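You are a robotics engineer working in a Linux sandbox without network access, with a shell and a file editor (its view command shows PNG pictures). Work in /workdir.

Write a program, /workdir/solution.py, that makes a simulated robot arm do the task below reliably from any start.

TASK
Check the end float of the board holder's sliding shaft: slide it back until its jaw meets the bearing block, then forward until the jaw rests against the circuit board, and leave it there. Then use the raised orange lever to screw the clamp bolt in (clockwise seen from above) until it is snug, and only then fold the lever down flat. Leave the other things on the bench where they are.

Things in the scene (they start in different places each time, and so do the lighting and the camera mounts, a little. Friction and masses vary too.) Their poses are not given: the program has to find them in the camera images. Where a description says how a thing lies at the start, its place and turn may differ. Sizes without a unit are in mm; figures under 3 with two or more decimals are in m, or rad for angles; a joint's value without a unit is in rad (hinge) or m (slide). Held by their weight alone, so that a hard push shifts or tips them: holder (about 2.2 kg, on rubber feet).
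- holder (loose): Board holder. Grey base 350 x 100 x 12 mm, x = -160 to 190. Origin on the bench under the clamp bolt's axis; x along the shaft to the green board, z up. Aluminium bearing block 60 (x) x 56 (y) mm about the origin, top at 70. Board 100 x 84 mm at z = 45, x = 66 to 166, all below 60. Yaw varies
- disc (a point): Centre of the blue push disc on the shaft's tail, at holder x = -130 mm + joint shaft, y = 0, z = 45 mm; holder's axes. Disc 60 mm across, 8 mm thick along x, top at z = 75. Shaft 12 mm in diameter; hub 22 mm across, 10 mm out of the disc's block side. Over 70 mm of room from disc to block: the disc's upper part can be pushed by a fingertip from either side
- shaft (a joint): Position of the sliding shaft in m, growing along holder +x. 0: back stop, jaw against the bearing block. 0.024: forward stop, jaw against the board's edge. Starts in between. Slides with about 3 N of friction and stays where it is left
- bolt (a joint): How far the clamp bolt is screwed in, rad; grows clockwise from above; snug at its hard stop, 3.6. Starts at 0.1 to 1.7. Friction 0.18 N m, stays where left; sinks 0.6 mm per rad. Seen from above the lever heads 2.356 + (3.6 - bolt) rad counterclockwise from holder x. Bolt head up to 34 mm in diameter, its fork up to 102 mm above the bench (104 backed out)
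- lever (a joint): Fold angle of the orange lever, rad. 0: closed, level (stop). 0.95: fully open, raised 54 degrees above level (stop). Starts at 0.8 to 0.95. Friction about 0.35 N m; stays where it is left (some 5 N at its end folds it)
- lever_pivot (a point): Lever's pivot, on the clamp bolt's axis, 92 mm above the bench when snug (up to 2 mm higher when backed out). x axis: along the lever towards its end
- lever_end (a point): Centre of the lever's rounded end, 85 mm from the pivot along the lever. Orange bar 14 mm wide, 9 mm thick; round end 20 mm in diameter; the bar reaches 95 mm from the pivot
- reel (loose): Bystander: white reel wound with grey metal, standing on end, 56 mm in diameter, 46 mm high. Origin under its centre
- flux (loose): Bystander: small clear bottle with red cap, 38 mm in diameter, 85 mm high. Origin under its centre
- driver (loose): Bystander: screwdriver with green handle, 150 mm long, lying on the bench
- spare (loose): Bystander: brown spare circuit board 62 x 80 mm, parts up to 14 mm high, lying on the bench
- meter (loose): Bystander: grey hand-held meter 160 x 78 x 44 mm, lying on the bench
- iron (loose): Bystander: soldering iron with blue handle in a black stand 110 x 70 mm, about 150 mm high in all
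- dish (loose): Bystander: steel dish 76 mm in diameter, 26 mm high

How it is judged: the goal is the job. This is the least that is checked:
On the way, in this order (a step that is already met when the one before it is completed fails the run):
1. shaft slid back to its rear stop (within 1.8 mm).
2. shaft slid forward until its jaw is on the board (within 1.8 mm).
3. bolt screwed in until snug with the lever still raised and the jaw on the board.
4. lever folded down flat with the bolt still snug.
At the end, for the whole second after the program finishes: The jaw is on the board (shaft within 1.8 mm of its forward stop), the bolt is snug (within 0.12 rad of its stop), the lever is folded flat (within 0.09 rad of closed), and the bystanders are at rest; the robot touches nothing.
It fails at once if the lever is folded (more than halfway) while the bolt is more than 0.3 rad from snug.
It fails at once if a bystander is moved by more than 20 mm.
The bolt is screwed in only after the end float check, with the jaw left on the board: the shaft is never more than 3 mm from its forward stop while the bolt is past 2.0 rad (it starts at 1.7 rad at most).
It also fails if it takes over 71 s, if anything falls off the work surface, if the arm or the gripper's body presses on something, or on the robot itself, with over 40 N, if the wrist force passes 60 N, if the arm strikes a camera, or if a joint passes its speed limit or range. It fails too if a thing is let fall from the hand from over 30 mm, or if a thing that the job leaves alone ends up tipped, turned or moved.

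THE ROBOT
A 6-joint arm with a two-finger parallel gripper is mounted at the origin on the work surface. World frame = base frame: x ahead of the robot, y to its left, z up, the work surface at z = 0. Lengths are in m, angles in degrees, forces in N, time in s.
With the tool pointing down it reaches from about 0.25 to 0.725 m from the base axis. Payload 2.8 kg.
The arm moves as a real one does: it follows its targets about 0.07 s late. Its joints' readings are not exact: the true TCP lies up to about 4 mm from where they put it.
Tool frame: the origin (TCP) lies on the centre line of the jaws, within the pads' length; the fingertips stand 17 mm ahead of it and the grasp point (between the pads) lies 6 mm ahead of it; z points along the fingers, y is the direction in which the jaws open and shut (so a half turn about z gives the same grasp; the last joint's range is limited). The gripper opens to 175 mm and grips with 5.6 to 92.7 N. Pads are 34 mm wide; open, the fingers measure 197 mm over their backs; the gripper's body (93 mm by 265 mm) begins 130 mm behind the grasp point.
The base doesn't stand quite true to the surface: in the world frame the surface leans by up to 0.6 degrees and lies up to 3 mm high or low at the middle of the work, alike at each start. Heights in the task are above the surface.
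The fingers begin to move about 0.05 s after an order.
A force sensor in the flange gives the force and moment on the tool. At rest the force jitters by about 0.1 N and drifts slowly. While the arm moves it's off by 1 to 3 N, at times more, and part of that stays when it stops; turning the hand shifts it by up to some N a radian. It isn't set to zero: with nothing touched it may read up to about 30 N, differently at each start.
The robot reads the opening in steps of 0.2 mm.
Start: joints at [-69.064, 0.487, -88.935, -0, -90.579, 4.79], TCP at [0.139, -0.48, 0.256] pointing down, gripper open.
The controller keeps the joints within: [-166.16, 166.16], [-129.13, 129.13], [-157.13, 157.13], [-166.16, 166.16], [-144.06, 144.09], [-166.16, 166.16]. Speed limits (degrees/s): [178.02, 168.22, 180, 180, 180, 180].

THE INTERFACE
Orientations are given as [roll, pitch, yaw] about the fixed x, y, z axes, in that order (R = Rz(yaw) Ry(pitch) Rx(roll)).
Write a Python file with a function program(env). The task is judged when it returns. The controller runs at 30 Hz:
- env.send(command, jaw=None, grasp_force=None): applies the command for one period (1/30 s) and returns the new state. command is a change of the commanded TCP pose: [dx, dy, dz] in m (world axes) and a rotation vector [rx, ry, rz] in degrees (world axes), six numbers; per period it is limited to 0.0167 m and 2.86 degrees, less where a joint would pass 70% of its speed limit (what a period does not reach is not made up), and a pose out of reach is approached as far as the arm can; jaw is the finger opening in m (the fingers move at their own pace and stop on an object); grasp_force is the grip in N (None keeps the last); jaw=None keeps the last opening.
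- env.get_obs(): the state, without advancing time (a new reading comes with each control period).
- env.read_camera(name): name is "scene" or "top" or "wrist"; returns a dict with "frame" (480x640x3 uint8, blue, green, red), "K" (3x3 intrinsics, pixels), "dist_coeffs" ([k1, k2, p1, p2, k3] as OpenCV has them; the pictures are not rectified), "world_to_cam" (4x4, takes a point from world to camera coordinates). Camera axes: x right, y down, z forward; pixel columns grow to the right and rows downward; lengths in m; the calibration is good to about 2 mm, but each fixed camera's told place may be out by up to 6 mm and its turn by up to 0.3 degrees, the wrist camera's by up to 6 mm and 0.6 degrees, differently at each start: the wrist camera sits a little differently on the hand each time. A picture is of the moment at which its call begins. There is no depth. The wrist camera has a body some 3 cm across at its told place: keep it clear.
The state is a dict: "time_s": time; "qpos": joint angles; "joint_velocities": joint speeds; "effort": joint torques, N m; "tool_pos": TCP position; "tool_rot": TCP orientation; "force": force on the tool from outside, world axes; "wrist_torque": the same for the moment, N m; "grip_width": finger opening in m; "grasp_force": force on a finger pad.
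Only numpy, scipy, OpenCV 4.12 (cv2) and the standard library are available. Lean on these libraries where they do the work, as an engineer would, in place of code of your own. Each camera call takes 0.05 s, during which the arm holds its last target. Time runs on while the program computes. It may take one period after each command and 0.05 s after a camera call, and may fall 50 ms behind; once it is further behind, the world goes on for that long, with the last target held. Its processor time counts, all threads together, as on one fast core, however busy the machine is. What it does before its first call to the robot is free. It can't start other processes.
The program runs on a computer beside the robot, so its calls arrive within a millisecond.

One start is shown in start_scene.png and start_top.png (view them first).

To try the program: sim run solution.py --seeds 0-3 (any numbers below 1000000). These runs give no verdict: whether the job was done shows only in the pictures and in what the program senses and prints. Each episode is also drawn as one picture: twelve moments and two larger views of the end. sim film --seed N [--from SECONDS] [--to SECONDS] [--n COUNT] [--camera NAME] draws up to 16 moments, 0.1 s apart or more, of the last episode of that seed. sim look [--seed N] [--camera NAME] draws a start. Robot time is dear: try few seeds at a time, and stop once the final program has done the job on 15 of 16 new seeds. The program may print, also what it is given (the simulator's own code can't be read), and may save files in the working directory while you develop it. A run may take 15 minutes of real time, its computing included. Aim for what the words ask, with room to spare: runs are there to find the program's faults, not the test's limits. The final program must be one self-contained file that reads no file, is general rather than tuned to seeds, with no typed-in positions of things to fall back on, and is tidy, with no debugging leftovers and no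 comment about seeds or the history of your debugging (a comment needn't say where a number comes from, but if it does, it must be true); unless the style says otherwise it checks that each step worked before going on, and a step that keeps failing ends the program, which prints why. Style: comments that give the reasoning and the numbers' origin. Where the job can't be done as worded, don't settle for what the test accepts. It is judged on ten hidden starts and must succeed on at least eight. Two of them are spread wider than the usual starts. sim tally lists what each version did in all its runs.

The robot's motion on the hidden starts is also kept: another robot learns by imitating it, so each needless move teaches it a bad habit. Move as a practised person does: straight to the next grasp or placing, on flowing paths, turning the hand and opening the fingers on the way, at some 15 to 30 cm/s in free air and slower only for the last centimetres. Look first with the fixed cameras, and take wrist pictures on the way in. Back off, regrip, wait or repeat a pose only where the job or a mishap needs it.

View /workdir/start_scene.png

View /workdir/start_top.png

```bash
cd /workdir; ls -la; sim --help; sim run --help; sim look --help; sim film --help; python -V; nproc
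```

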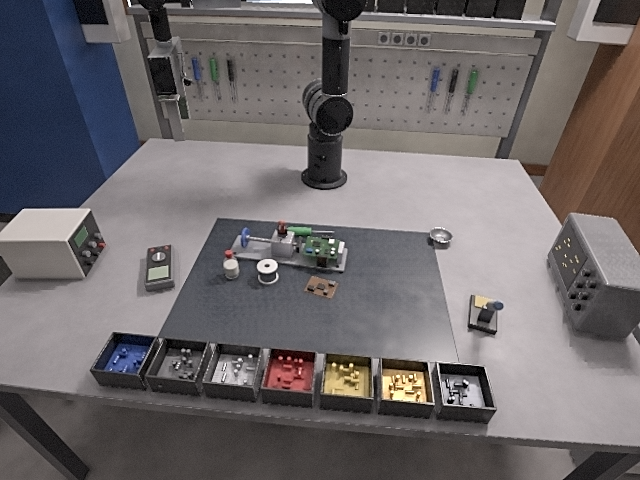

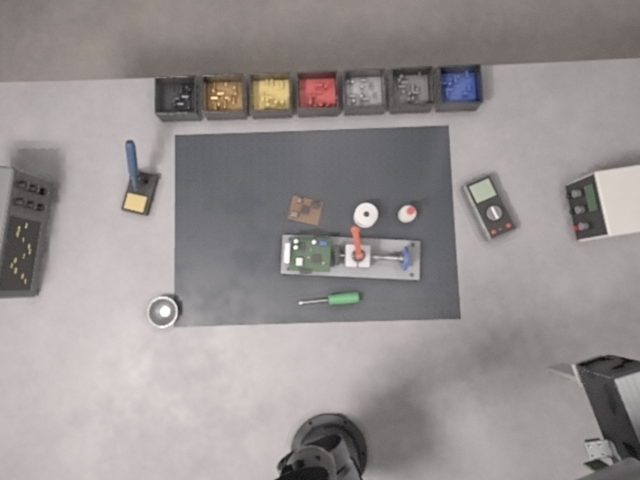

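```text
total 784
drwxr-xr-x  3 agent agent   4096 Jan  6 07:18 .
drwxr-xr-x 23 root  root    4096 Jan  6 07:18 ..
drwxr-xr-x  2 agent agent   4096 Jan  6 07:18 pics
-rw-r--r--  1 agent agent 438995 Jan  1  1970 start_scene.png
-rw-r--r--  1 agent agent 345641 Jan  1  1970 start_top.png
usage: sim [-h] {run,look,film,tally} ...

positional arguments:
  {run,look,film,tally}

options:
  -h, --help            show this help message and exit
usage: sim run [-h] [--seeds SEEDS] [--film] program

positional arguments:
  program

options:
  -h, --help     show this help message and exit
  --seeds SEEDS
  --film
usage: sim look [-h] [--seed SEED] [--camera CAMERA]

options:
  -h, --help       show this help message and exit
  --seed SEED
  --camera CAMERA
usage: sim film [-h] [--seed SEED] [--from START] [--to STOP] [--n N]
                [--camera CAMERA]

options:
  -h, --help       show this help message and exit
  --seed SEED
  --from START
  --to STOP
  --n N
  --camera CAMERA
Python 3.13.15
4
```

```bash
cd /workdir; for s in 0 1 2 3 4 5; do sim look --seed $s --camera top; done; sim look --seed 0 --camera wrist; sim look --seed 0; ls -la pics; sim tally; python -c "import cv2,scipy,numpy;print(cv2.__version__,scipy.__version__,numpy.__version__)"; pip list 2>/dev/null
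```

```text
picture: /workdir/pics/look_1.png
picture: /workdir/pics/look_2.png
picture: /workdir/pics/look_3.png
picture: /workdir/pics/look_4.png
picture: /workdir/pics/look_5.png
picture: /workdir/pics/look_6.png
picture: /workdir/pics/look_7.png
picture: /workdir/pics/look_8.png
total 2856
drwxr-xr-x 2 agent agent   4096 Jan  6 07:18 .
drwxr-xr-x 3 agent agent   4096 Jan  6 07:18 ..
-rw-r--r-- 1 agent agent 352180 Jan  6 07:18 look_1.png
-rw-r--r-- 1 agent agent 349980 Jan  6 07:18 look_2.png
-rw-r--r-- 1 agent agent 347769 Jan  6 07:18 look_3.png
-rw-r--r-- 1 agent agent 351666 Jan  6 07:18 look_4.png
-rw-r--r-- 1 agent agent 341007 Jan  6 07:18 look_5.png
-rw-r--r-- 1 agent agent 349466 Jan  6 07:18 look_6.png
-rw-r--r-- 1 agent agent 379629 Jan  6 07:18 look_7.png
-rw-r--r-- 1 agent agent 432983 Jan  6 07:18 look_8.png
no runs yet
4.12.0 1.16.1 2.3.5
```

```bash
cd /workdir; python -c "
import cv2,numpy as np
im=[cv2.imread(f'pics/look_{i}.png') for i in range(1,7)]
cv2.imwrite('m.png',np.vstack([np.hstack(im[:3]),np.hstack(im[3:])]))
"
```

View /workdir/m.png

View /workdir/pics/look_7.png

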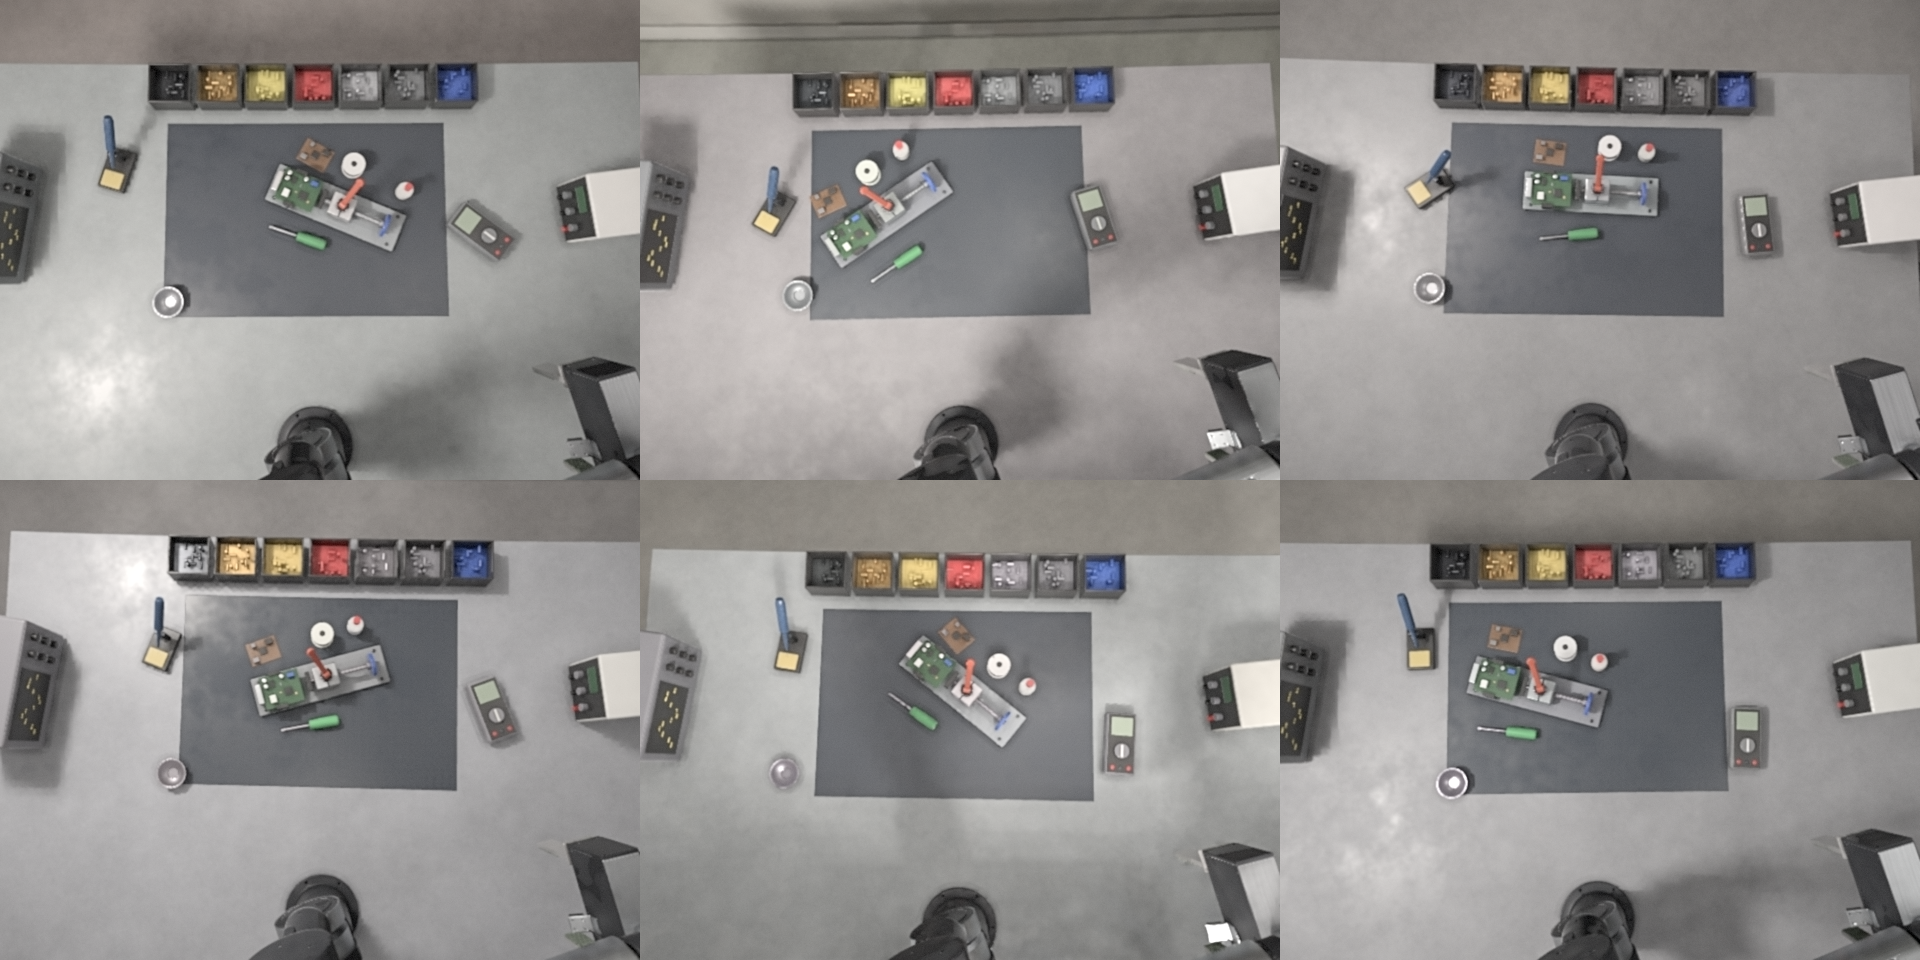

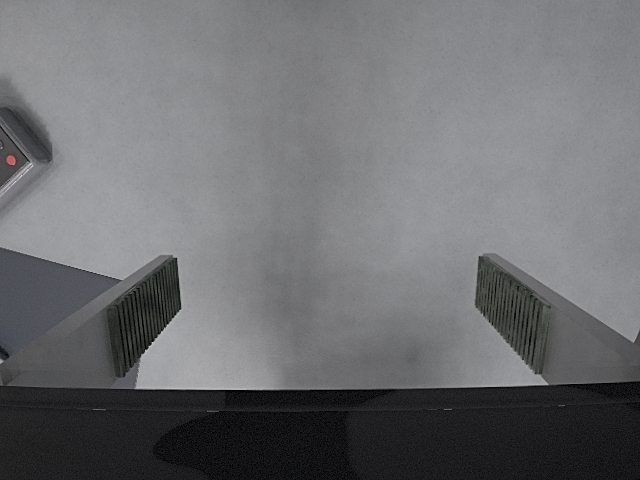

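```bash
cd /workdir; python -c "
import cv2,numpy as np
c=[(340,205),(245,210),(312,192),(320,198),(322,208),(255,208)]
im=[cv2.resize(cv2.imread(f'pics/look_{i+1}.png')[y-70:y+70,x-80:x+80],None,fx=4,fy=4,interpolation=cv2.INTER_CUBIC) for i,(x,y) in enumerate(c)]
cv2.imwrite('m.png',np.vstack([np.hstack(im[:3]),np.hstack(im[3:])]))
for i,(x,y) in enumerate(c):
  h=cv2.cvtColor(cv2.imread(f'pics/look_{i+1}.png')[y-70:y+70,x-80:x+80],cv2.COLOR_BGR2HSV).reshape(-1,3)
  h=h[(h[:,1]>80)&(h[:,2]>60)]
  print(np.histogram(h[:,0],np.arange(0,181,5))[0])
"
```

View /workdir/m.png

```text
[145 191  96   0   0   0   0   0   0   0   0   0   0   3   0   0   0   0
   0   0   1  13  34   1   0   0   0   0   0   0   0   0   0   0   0   2]
[ 81 188 122   0   0   0   0   0   0   0   0   0   0   0   0   0   0   0
   0   0   0  17  51   0   0   0   0   0   0   0   0   0   0   0   0   0]
[221  48  38   0   0   0   0   0   0   0   0   0   0   0   0   0   0   0
   0   0   1  11  36   0   0   0   0   0   0   0   0   0   0   0   0   3]
[181  48   1   0   0   0   0   0   0   0   0   0   0   5   0   0   0   0
   0   0   4   3  19   0   0   0   0   0   0   0   0   0   0   0   0   0]
[112 150  31   0   0   0   0   0   0   0   0   0   0   0   0   0   0   0
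   0   0   0   3   2   0   0   0   0   0   0   0   0   0   0   0   0   0]
[129 148  23   0   0   0   0   0   0   0   0   0   0   4   0   0   0   0
   0   0   0  10  55   1   0   0   0   0   0   0   0   0   0   0   0   0]
```

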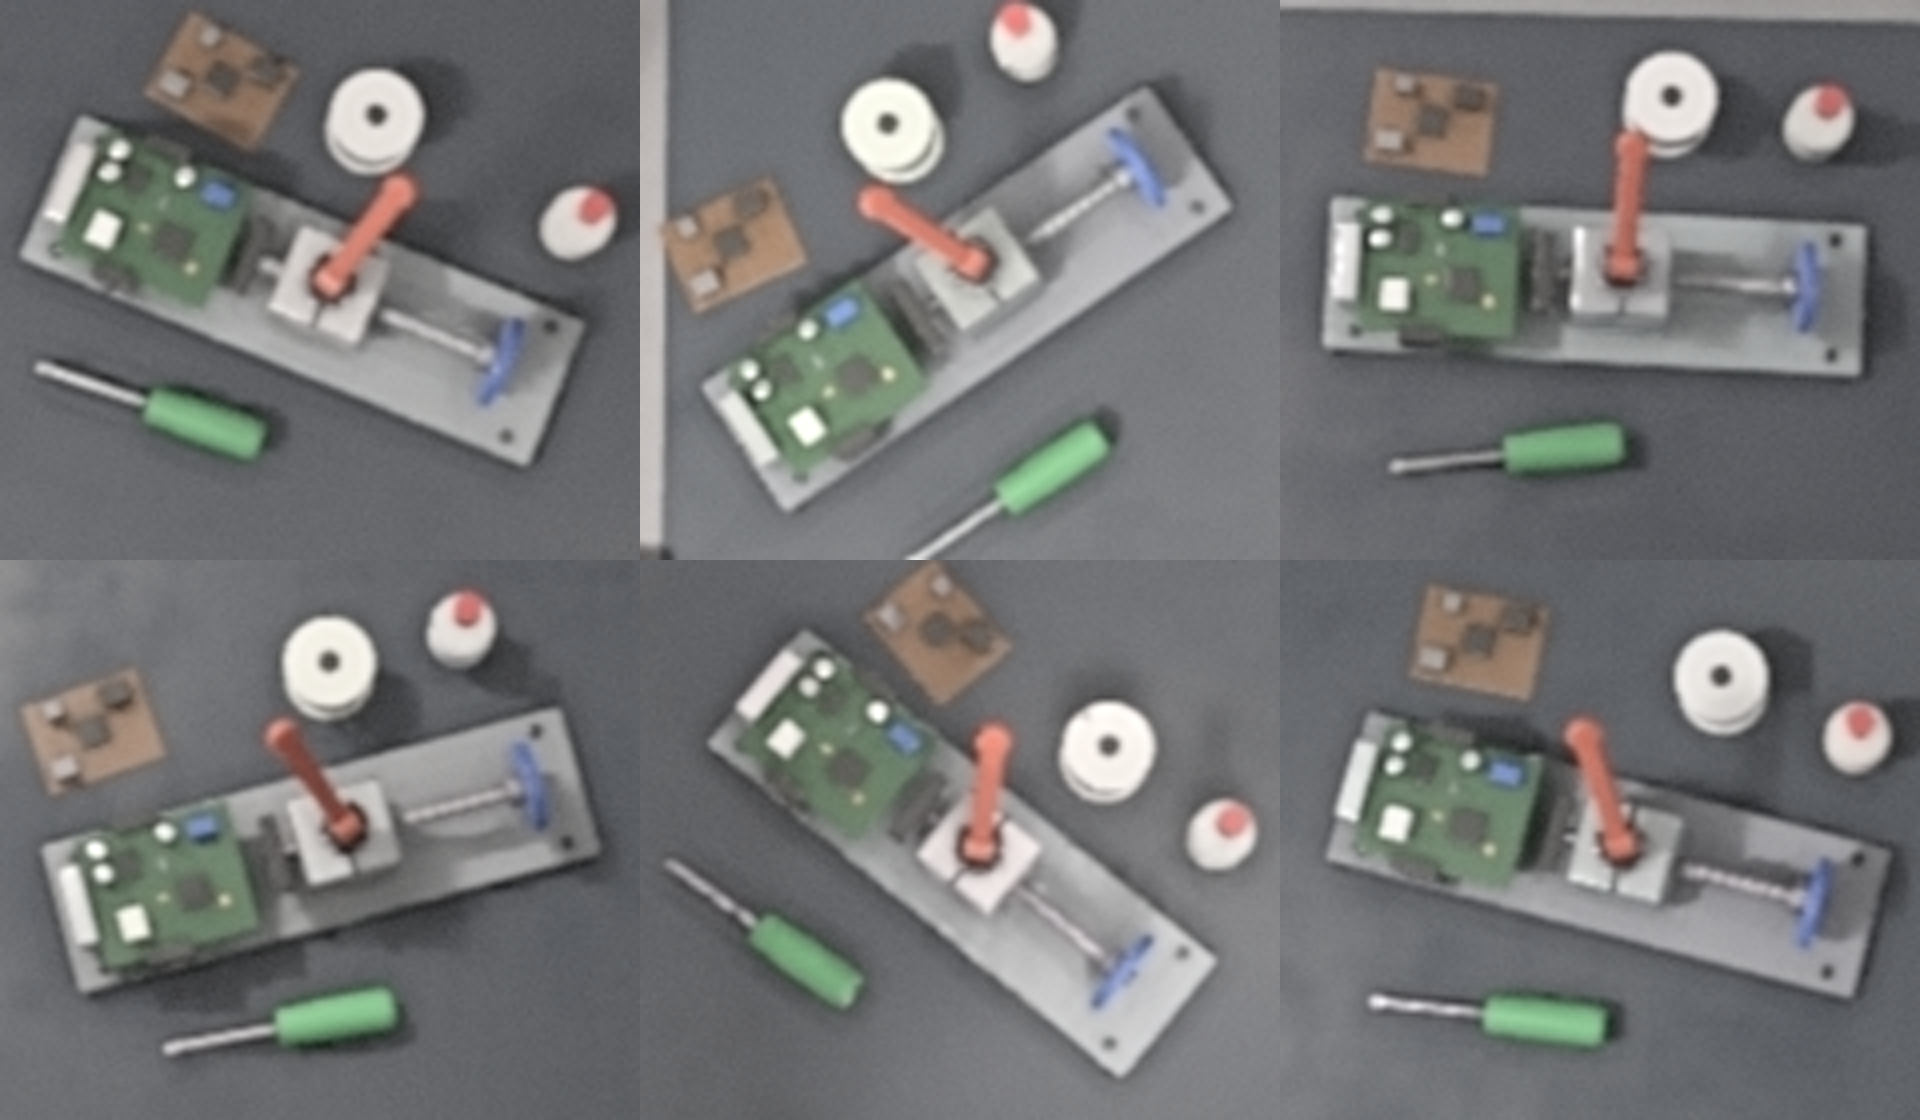

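```bash
cd /workdir; mkdir -p data; cat > probe.py <<'E'
import numpy as np, cv2, pickle, time
from scipy.spatial.transform import Rotation as Rot
def program(env):
    o=env.get_obs(); print(o)
    D={'shots':[],'log':[]}
    for n in ('top','scene','wrist'):
        D[n]=c=env.read_camera(n); print(n,c['K'],c['dist_coeffs'],np.linalg.inv(c['world_to_cam']).round(4),sep='\n')
    D['o0']=o
    # seed 0 only: pixels read off the top picture
    def back(c,uv,z):
        r=np.append(cv2.undistortPoints(np.array([[uv]],float),np.array(c['K']),np.array(c['dist_coeffs']))[0,0],1)
        T=np.linalg.inv(c['world_to_cam']); d=T[:3,:3]@r
        return T[:3,3]+d*(z-T[2,3])/d[2]
    piv=back(D['top'],(342.5,204.5),.095); disc=back(D['top'],(385.5,224),.06)
    print(piv,disc)
    yaw=np.degrees(np.arctan2(*(piv-disc)[1::-1])); print(yaw)
    P=np.array(o['tool_pos']); R=Rot.from_euler('xyz',o['tool_rot'],degrees=True)
    def go(p,y,T,jaw=None,shots=0):
        nonlocal P,R
        R1=Rot.from_euler('xyz',[180,0,y],degrees=True); rv=(R1*R.inv()).as_rotvec(degrees=True); dp=p-P
        n=int(T*30); s=np.linspace(0,1,n+1); s=s**3*(10-15*s+6*s*s)
        for i,d in enumerate(np.diff(s)):
            o=env.send(list(dp*d)+list(rv*d),jaw=jaw); D['log'].append(o)
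        P,R=p,R1
        for i in range(8): o=env.send([0]*6); D['log'].append(o)
        D['shots'].append((o,env.read_camera('wrist'))); print(np.round(o['qpos'],1),o['tool_pos'],o['tool_rot'],o['force'],o['wrist_torque'],o['grip_width'])
    y0=o['tool_rot'][2]
    y=yaw-90
    while y-y0>130: y-=180
    while y-y0<-50: y+=180
    go(np.array([*disc[:2],.26]),y,2.5)
    go(np.array([*disc[:2],.20]),y,1,.06)
    go(np.array([*disc[:2],.12]),y,1,.035)
    go(np.array([*disc[:2],.22]),y,1,.035)
    go(np.array([*piv[:2],.22]),y,1,.035)
    go(np.array([*piv[:2],.22]),y-90,2,.035)
    go(np.array([*piv[:2],.22]),y+60,3,.0)
    pickle.dump(D,open('data/probe0.pkl','wb'))
E
sim run probe.py --seeds 0
```

```text
seed 0: ran (15.17 s)
  peaks (forces smoothed over 0.04 s; joint_speed as a share of its limit): {'wrist_N': 1.71, 'joint_speed': 0.48}
  printed:
    {'time_s': 0.0, 'qpos': array([-6.90649384e+01,  5.11217535e-01, -8.89794962e+01,  6.45991202e-03,
           -9.05783832e+01,  4.78877858e+00]), 'joint_velocities': array([ 0.01914461, -0.01054504, -0.03128144, -0.00400106, -0.02833473,
            0.01281442]), 'effort': array([ 1.94873946e-01, -3.39944620e+01,  2.55993718e+01, -1.54322170e+00,
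           -7.40104968e-02,  1.21818629e-02]), 'tool_pos': array([ 0.13895494, -0.47997033,  0.25491305]), 'tool_rot': array([-1.79999331e+02,  6.93949912e-02, -7.38536552e+01]), 'force': array([  9.16077526,  17.64940974, -29.56546504]), 'wrist_torque': array([ 0.60142567, -0.03155706,  0.16854454]), 'grasp_force': 0.0, 'grip_width': 0.174899}
    top
    [[489.61928869   0.         313.8767241 ]
     [  0.         489.61928869 231.56179666]
     [  0.           0.           1.        ]]
    [0.03503686 0.         0.         0.         0.        ]
    [[-0.0073 -0.9956  0.0932  0.4118]
     [-0.9999  0.0062 -0.0126  0.0159]
     [ 0.0119 -0.0933 -0.9956  1.2516]
     [ 0.      0.      0.      1.    ]]
    scene
    [[381.52438401   0.         319.77153939]
     [  0.         381.52438401 239.73898935]
     [  0.           0.           1.        ]]
    [-0.03965473  0.          0.          0.          0.        ]
    [[-0.1138  0.6297 -0.7685  1.3286]
     [ 0.9935  0.0699 -0.0899  0.1136]
     [-0.0029 -0.7737 -0.6335  0.7891]
     [ 0.      0.      0.      1.    ]]
    wrist
    [[430.87434193   0.         328.42461314]
     [  0.         430.87434193 234.330431  ]
     [  0.           0.           1.        ]]
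    [-0.06679652  0.          0.          0.          0.        ]
    [[-9.605e-01 -2.715e-01 -6.080e-02  1.598e-01]
     [-2.782e-01  9.370e-01  2.112e-01 -5.564e-01]
     [-4.000e-04  2.197e-01 -9.756e-01  4.793e-01]
     [ 0.000e+00  0.000e+00  0.000e+00  1.000e+00]]
    [ 0.58458186 -0.06747752  0.095     ] [ 0.54094441 -0.17480262  0.06      ]
    67.87377154281563
    [-13.7  11.7 -76.2   0.  -92.    8.4] [ 0.54084252 -0.17526264  0.26089008] [-1.79979641e+02 -9.45133982e-02 -2.21602575e+01] [  3.74210822  16.2996196  -29.91587996] [0.34094812 0.05996817 0.0629724 ] 0.174899
    [-13.7  12.  -82.9  -0.  -85.    8.4] [ 0.54104072 -0.17512322  0.20059903] [ 1.79995644e+02 -6.81611086e-02 -2.21255921e+01] [  3.42310799  16.43192188 -29.56501283] [0.34654498 0.05054873 0.07545431] 0.059984
    [-13.7  14.2 -89.8  -0.  -76.    8.4] [ 0.54102304 -0.17510793  0.12042176] [ 1.79994769e+02 -5.54949559e-02 -2.21231465e+01] [  3.53960669  16.0425594  -29.20361263] [0.3329985  0.06974004 0.07701387] 0.035045
    [-13.7  11.8 -80.8  -0.  -87.3   8.4] [ 0.54098088 -0.17510799  0.22047363] [ 1.79994620e+02 -6.18985743e-02 -2.21257348e+01] [  3.34266592  16.54367762 -30.03868531] [0.35750254 0.07268679 0.0752518 ] 0.035045
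    [ -2.5  15.1 -76.9  -0.  -87.9  19.6] [ 0.5846543  -0.06719812  0.22061043] [-1.79993903e+02 -6.07482301e-02 -2.20788398e+01] [  3.70684893  15.93436145 -29.6036877 ] [0.33464346 0.04977837 0.08303673] 0.035045
    [-2.500e+00  1.520e+01 -7.680e+01 -1.000e-01 -8.800e+01  1.096e+02] [ 0.58467916 -0.06756603  0.22061209] [-1.79997949e+02 -7.18663081e-02 -1.12108074e+02] [ 12.9740385   15.72536032 -29.50077582] [ 0.72751498 -0.22233895  0.19462782] 0.035045
    [ -2.6  15.2 -76.8   0.  -88.  -37.2] [ 0.58449239 -0.06804599  0.22042212] [-1.79975251e+02  2.78676028e-02  3.46743286e+01] [  1.23100625  10.2067122  -29.65521982] [ 0.09622441 -0.13239601 -0.05323659] 0.0004890000000000001
seed 0 drawn, picture: /workdir/pics/film_1_0.png
1 run
```

```bash
cd /workdir; python -c "
import cv2,numpy as np,pickle
from scipy.spatial.transform import Rotation as Rot
D=pickle.load(open('data/probe0.pkl','rb'))
im=[c['frame'] for o,c in D['shots']]
cv2.imwrite('m.png',np.vstack([np.hstack(im[:3]),np.hstack([im[4],im[5],im[6]])]))
np.set_printoptions(precision=4,suppress=True)
for o,c in D['shots'][:3]:
  T=np.eye(4);T[:3,:3]=Rot.from_euler('xyz',o['tool_rot'],degrees=True).as_matrix();T[:3,3]=o['tool_pos']
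  print(np.linalg.inv(T)@np.linalg.inv(c['world_to_cam']))
print(c.keys())
import sys
for o in D['log'][::6]: print(round(o['time_s'],2),o['tool_pos'],np.round(o['tool_rot'][2],1),o['force'].round(2),o['wrist_torque'].round(3),o['grip_width'])
"
```

View /workdir/m.png

View /workdir/pics/film_1_0.png

```text
[[ 0.0001 -0.9758 -0.2186  0.079 ]
 [ 1.      0.0002 -0.0003  0.0012]
 [ 0.0004 -0.2186  0.9758 -0.2245]
 [ 0.      0.      0.      1.    ]]
[[ 0.0001 -0.9758 -0.2185  0.079 ]
 [ 1.      0.0002 -0.0003  0.0012]
 [ 0.0004 -0.2185  0.9758 -0.2245]
 [ 0.      0.      0.      1.    ]]
[[ 0.0001 -0.9758 -0.2185  0.079 ]
 [ 1.      0.0002 -0.0003  0.0012]
 [ 0.0004 -0.2185  0.9758 -0.2245]
 [ 0.      0.      0.      1.    ]]
dict_keys(['frame', 'K', 'dist_coeffs', 'world_to_cam'])
0.18 [ 0.139  -0.48    0.2549] -73.9 [  9.31  17.85 -29.58] [ 0.596 -0.029  0.167] 0.174899
0.38 [ 0.1394 -0.4798  0.2555] -73.8 [  8.13  17.13 -29.15] [0.549 0.023 0.158] 0.174899
0.58 [ 0.1487 -0.473   0.2558] -72.6 [  6.26  17.53 -30.85] [0.558 0.062 0.162] 0.174899
0.78 [ 0.1719 -0.4558  0.256 ] -69.7 [  5.94  17.54 -29.3 ] [0.555 0.083 0.155] 0.174899
0.98 [ 0.2091 -0.4282  0.2567] -64.9 [  6.11  16.28 -31.18] [0.518 0.086 0.14 ] 0.174899
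1.18 [ 0.2586 -0.3906  0.2576] -58.5 [  7.37  16.66 -29.61] [0.538 0.093 0.147] 0.174899
1.38 [ 0.3154 -0.3458  0.2582] -51.1 [  7.    20.26 -29.6 ] [0.54  0.08  0.131] 0.174899
1.58 [ 0.3752 -0.2998  0.2596] -43.3 [  5.56  19.03 -28.92] [0.484 0.029 0.117] 0.174899
1.78 [ 0.4319 -0.2567  0.2603] -36.0 [  2.39  18.36 -30.4 ] [0.464 0.001 0.109] 0.174899
1.98 [ 0.4793 -0.2205  0.2607] -30.0 [  4.79  16.48 -29.69] [0.433 0.011 0.098] 0.174899
2.18 [ 0.5136 -0.1942  0.2609] -25.6 [  3.15  17.5  -30.14] [ 0.431 -0.012  0.099] 0.174899
2.38 [ 0.5334 -0.1801  0.2608] -23.1 [  3.52  16.23 -30.55] [ 0.404 -0.001  0.083] 0.174899
2.58 [ 0.5403 -0.1755  0.2606] -22.2 [  4.08  16.46 -29.67] [0.357 0.031 0.067] 0.174899
2.78 [ 0.5408 -0.1752  0.2608] -22.2 [  4.01  16.11 -30.39] [0.336 0.065 0.065] 0.174899
3.03 [ 0.5409 -0.1753  0.2608] -22.2 [  3.86  15.82 -30.06] [0.343 0.038 0.081] 0.173921
3.23 [ 0.5409 -0.1751  0.2588] -22.1 [  3.85  15.66 -28.99] [0.349 0.066 0.056] 0.131052
3.43 [ 0.5409 -0.175   0.2413] -22.1 [  3.22  16.35 -28.56] [0.326 0.069 0.072] 0.080522
3.63 [ 0.5407 -0.175   0.2195] -22.1 [  2.64  15.76 -31.46] [0.326 0.053 0.077] 0.06031
3.83 [ 0.5407 -0.175   0.2038] -22.1 [  3.83  15.77 -29.8 ] [0.345 0.054 0.073] 0.059984
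4.03 [ 0.541  -0.1751  0.2006] -22.1 [  2.99  16.63 -29.27] [0.351 0.053 0.065] 0.059984
4.23 [ 0.541  -0.1751  0.2006] -22.1 [  3.42  16.43 -29.57] [0.347 0.051 0.075] 0.059984
4.48 [ 0.5415 -0.1752  0.1994] -22.1 [  3.31  16.81 -28.73] [0.367 0.07  0.073] 0.038305
4.68 [ 0.5414 -0.1752  0.1838] -22.1 [  2.81  14.42 -27.91] [0.346 0.049 0.069] 0.035045
4.88 [ 0.5407 -0.175   0.1547] -22.1 [  3.99  15.43 -28.96] [0.344 0.045 0.062] 0.035045
5.08 [ 0.5404 -0.175   0.1293] -22.1 [  3.47  16.06 -31.27] [0.354 0.047 0.068] 0.035045
5.28 [ 0.5408 -0.1751  0.1204] -22.1 [  3.73  15.99 -30.17] [0.341 0.059 0.07 ] 0.035045
5.48 [ 0.541  -0.1751  0.1204] -22.1 [  3.52  16.35 -29.58] [0.334 0.055 0.074] 0.035045
5.73 [ 0.541  -0.1751  0.1204] -22.1 [  3.53  16.2  -29.1 ] [0.352 0.052 0.073] 0.035045
5.93 [ 0.5397 -0.1748  0.1297] -22.1 [  4.64  16.83 -30.54] [0.338 0.054 0.066] 0.035045
6.13 [ 0.5412 -0.1752  0.1643] -22.1 [  2.46  15.78 -29.87] [0.336 0.063 0.077] 0.035045
6.33 [ 0.5418 -0.1753  0.2002] -22.1 [  2.57  15.4  -28.01] [0.349 0.051 0.062] 0.035045
6.53 [ 0.5417 -0.1753  0.2191] -22.1 [  2.86  15.48 -28.7 ] [0.34  0.055 0.074] 0.035045
6.73 [ 0.541  -0.1751  0.2205] -22.1 [  3.7   16.38 -29.58] [0.362 0.052 0.067] 0.035045
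6.98 [ 0.541  -0.1751  0.2205] -22.1 [  3.34  16.63 -29.79] [0.347 0.055 0.081] 0.035045
7.18 [ 0.5432 -0.1692  0.2211] -22.2 [  2.42  15.52 -29.35] [0.21  0.105 0.063] 0.035045
7.38 [ 0.5552 -0.1407  0.2224] -22.2 [  3.24  15.64 -29.27] [0.279 0.082 0.065] 0.035045
7.58 [ 0.5713 -0.1006  0.222 ] -22.0 [  5.07  16.74 -30.65] [0.401 0.046 0.068] 0.035045
7.78 [ 0.5826 -0.0724  0.2212] -21.9 [  4.46  18.36 -30.3 ] [ 0.492 -0.005  0.072] 0.035045
7.98 [ 0.5847 -0.0672  0.2206] -22.1 [  3.63  16.   -29.85] [0.343 0.054 0.069] 0.035045
8.18 [ 0.5847 -0.0672  0.2206] -22.1 [  3.71  15.93 -29.6 ] [0.335 0.05  0.083] 0.035045
8.43 [ 0.5847 -0.0672  0.2206] -22.4 [  3.18  15.7  -29.52] [0.35  0.065 0.062] 0.035045
8.63 [ 0.5846 -0.0672  0.2206] -25.5 [  3.89  15.23 -30.67] [0.347 0.077 0.087] 0.035045
8.83 [ 0.5847 -0.0673  0.2206] -33.3 [  4.14  17.01 -30.49] [0.406 0.067 0.105] 0.035045
9.03 [ 0.5847 -0.0674  0.2207] -45.9 [  5.73  16.27 -27.7 ] [0.469 0.047 0.107] 0.035045
9.23 [ 0.5848 -0.0675  0.2208] -61.7 [  7.2   17.99 -30.37] [0.57  0.013 0.148] 0.035045
9.43 [ 0.5847 -0.0676  0.2209] -78.4 [  9.42  18.14 -28.68] [ 0.639 -0.02   0.165] 0.035045
9.63 [ 0.5847 -0.0676  0.2209] -93.3 [ 12.34  16.33 -29.39] [ 0.7   -0.094  0.176] 0.035045
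9.83 [ 0.5847 -0.0676  0.2209] -104.3 [ 12.2   16.4  -29.25] [ 0.723 -0.184  0.182] 0.035045
10.03 [ 0.5847 -0.0676  0.2208] -110.3 [ 12.53  16.64 -30.68] [ 0.718 -0.181  0.181] 0.035045
10.23 [ 0.5847 -0.0676  0.2208] -112.0 [ 12.61  15.71 -29.72] [ 0.729 -0.222  0.206] 0.035045
10.43 [ 0.5847 -0.0676  0.2206] -112.1 [ 12.99  15.26 -29.82] [ 0.726 -0.229  0.18 ] 0.035045
10.68 [ 0.5847 -0.0678  0.2206] -112.1 [ 13.22  15.65 -29.49] [ 0.726 -0.225  0.193] 0.022983
10.88 [ 0.5847 -0.0678  0.2206] -111.2 [ 12.56  15.69 -29.03] [ 0.735 -0.211  0.19 ] 0.0004890000000000001
11.08 [ 0.5847 -0.0678  0.2206] -107.6 [ 12.27  15.28 -30.69] [ 0.715 -0.18   0.182] 0.0004890000000000001
11.28 [ 0.5846 -0.0678  0.2206] -100.5 [ 11.04  16.29 -29.79] [ 0.719 -0.137  0.205] 0.0004890000000000001
11.48 [ 0.5847 -0.0679  0.2206] -89.6 [ 10.54  17.27 -31.16] [ 0.68  -0.086  0.19 ] 0.0004890000000000001
11.68 [ 0.5847 -0.0678  0.2206] -75.3 [  9.3   16.42 -28.24] [ 0.621 -0.029  0.174] 0.0004890000000000001
11.88 [ 0.5847 -0.0678  0.2206] -58.6 [  6.73  16.49 -30.51] [0.54  0.017 0.16 ] 0.0004890000000000001
12.08 [ 0.5847 -0.0678  0.2206] -41.4 [  5.94  17.55 -29.89] [0.461 0.055 0.113] 0.0004890000000000001
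12.28 [ 0.5846 -0.068   0.2206] -24.2 [  3.68  16.77 -30.21] [0.35  0.054 0.08 ] 0.0004890000000000001
12.48 [ 0.5846 -0.0682  0.2206] -7.2 [  1.98  16.12 -28.98] [0.262 0.015 0.033] 0.0004890000000000001
12.68 [ 0.5846 -0.0683  0.2206] 8.0 [  1.04  12.65 -30.  ] [ 0.195 -0.012  0.018] 0.0004890000000000001
12.88 [ 0.5846 -0.0684  0.2206] 20.0 [  0.55  12.42 -29.31] [ 0.149 -0.058 -0.024] 0.0004890000000000001
13.08 [ 0.5846 -0.0685  0.2206] 28.3 [  2.24  11.39 -29.05] [ 0.123 -0.12  -0.044] 0.0004890000000000001
13.28 [ 0.5846 -0.0685  0.2206] 32.9 [  0.91  10.03 -30.2 ] [ 0.093 -0.122 -0.047] 0.0004890000000000001
13.48 [ 0.5846 -0.0685  0.2206] 34.5 [  0.42  10.93 -29.69] [ 0.107 -0.112 -0.038] 0.0004890000000000001
13.68 [ 0.5846 -0.0683  0.2206] 34.7 [  1.19  10.77 -29.61] [ 0.104 -0.131 -0.026] 0.0004890000000000001
```

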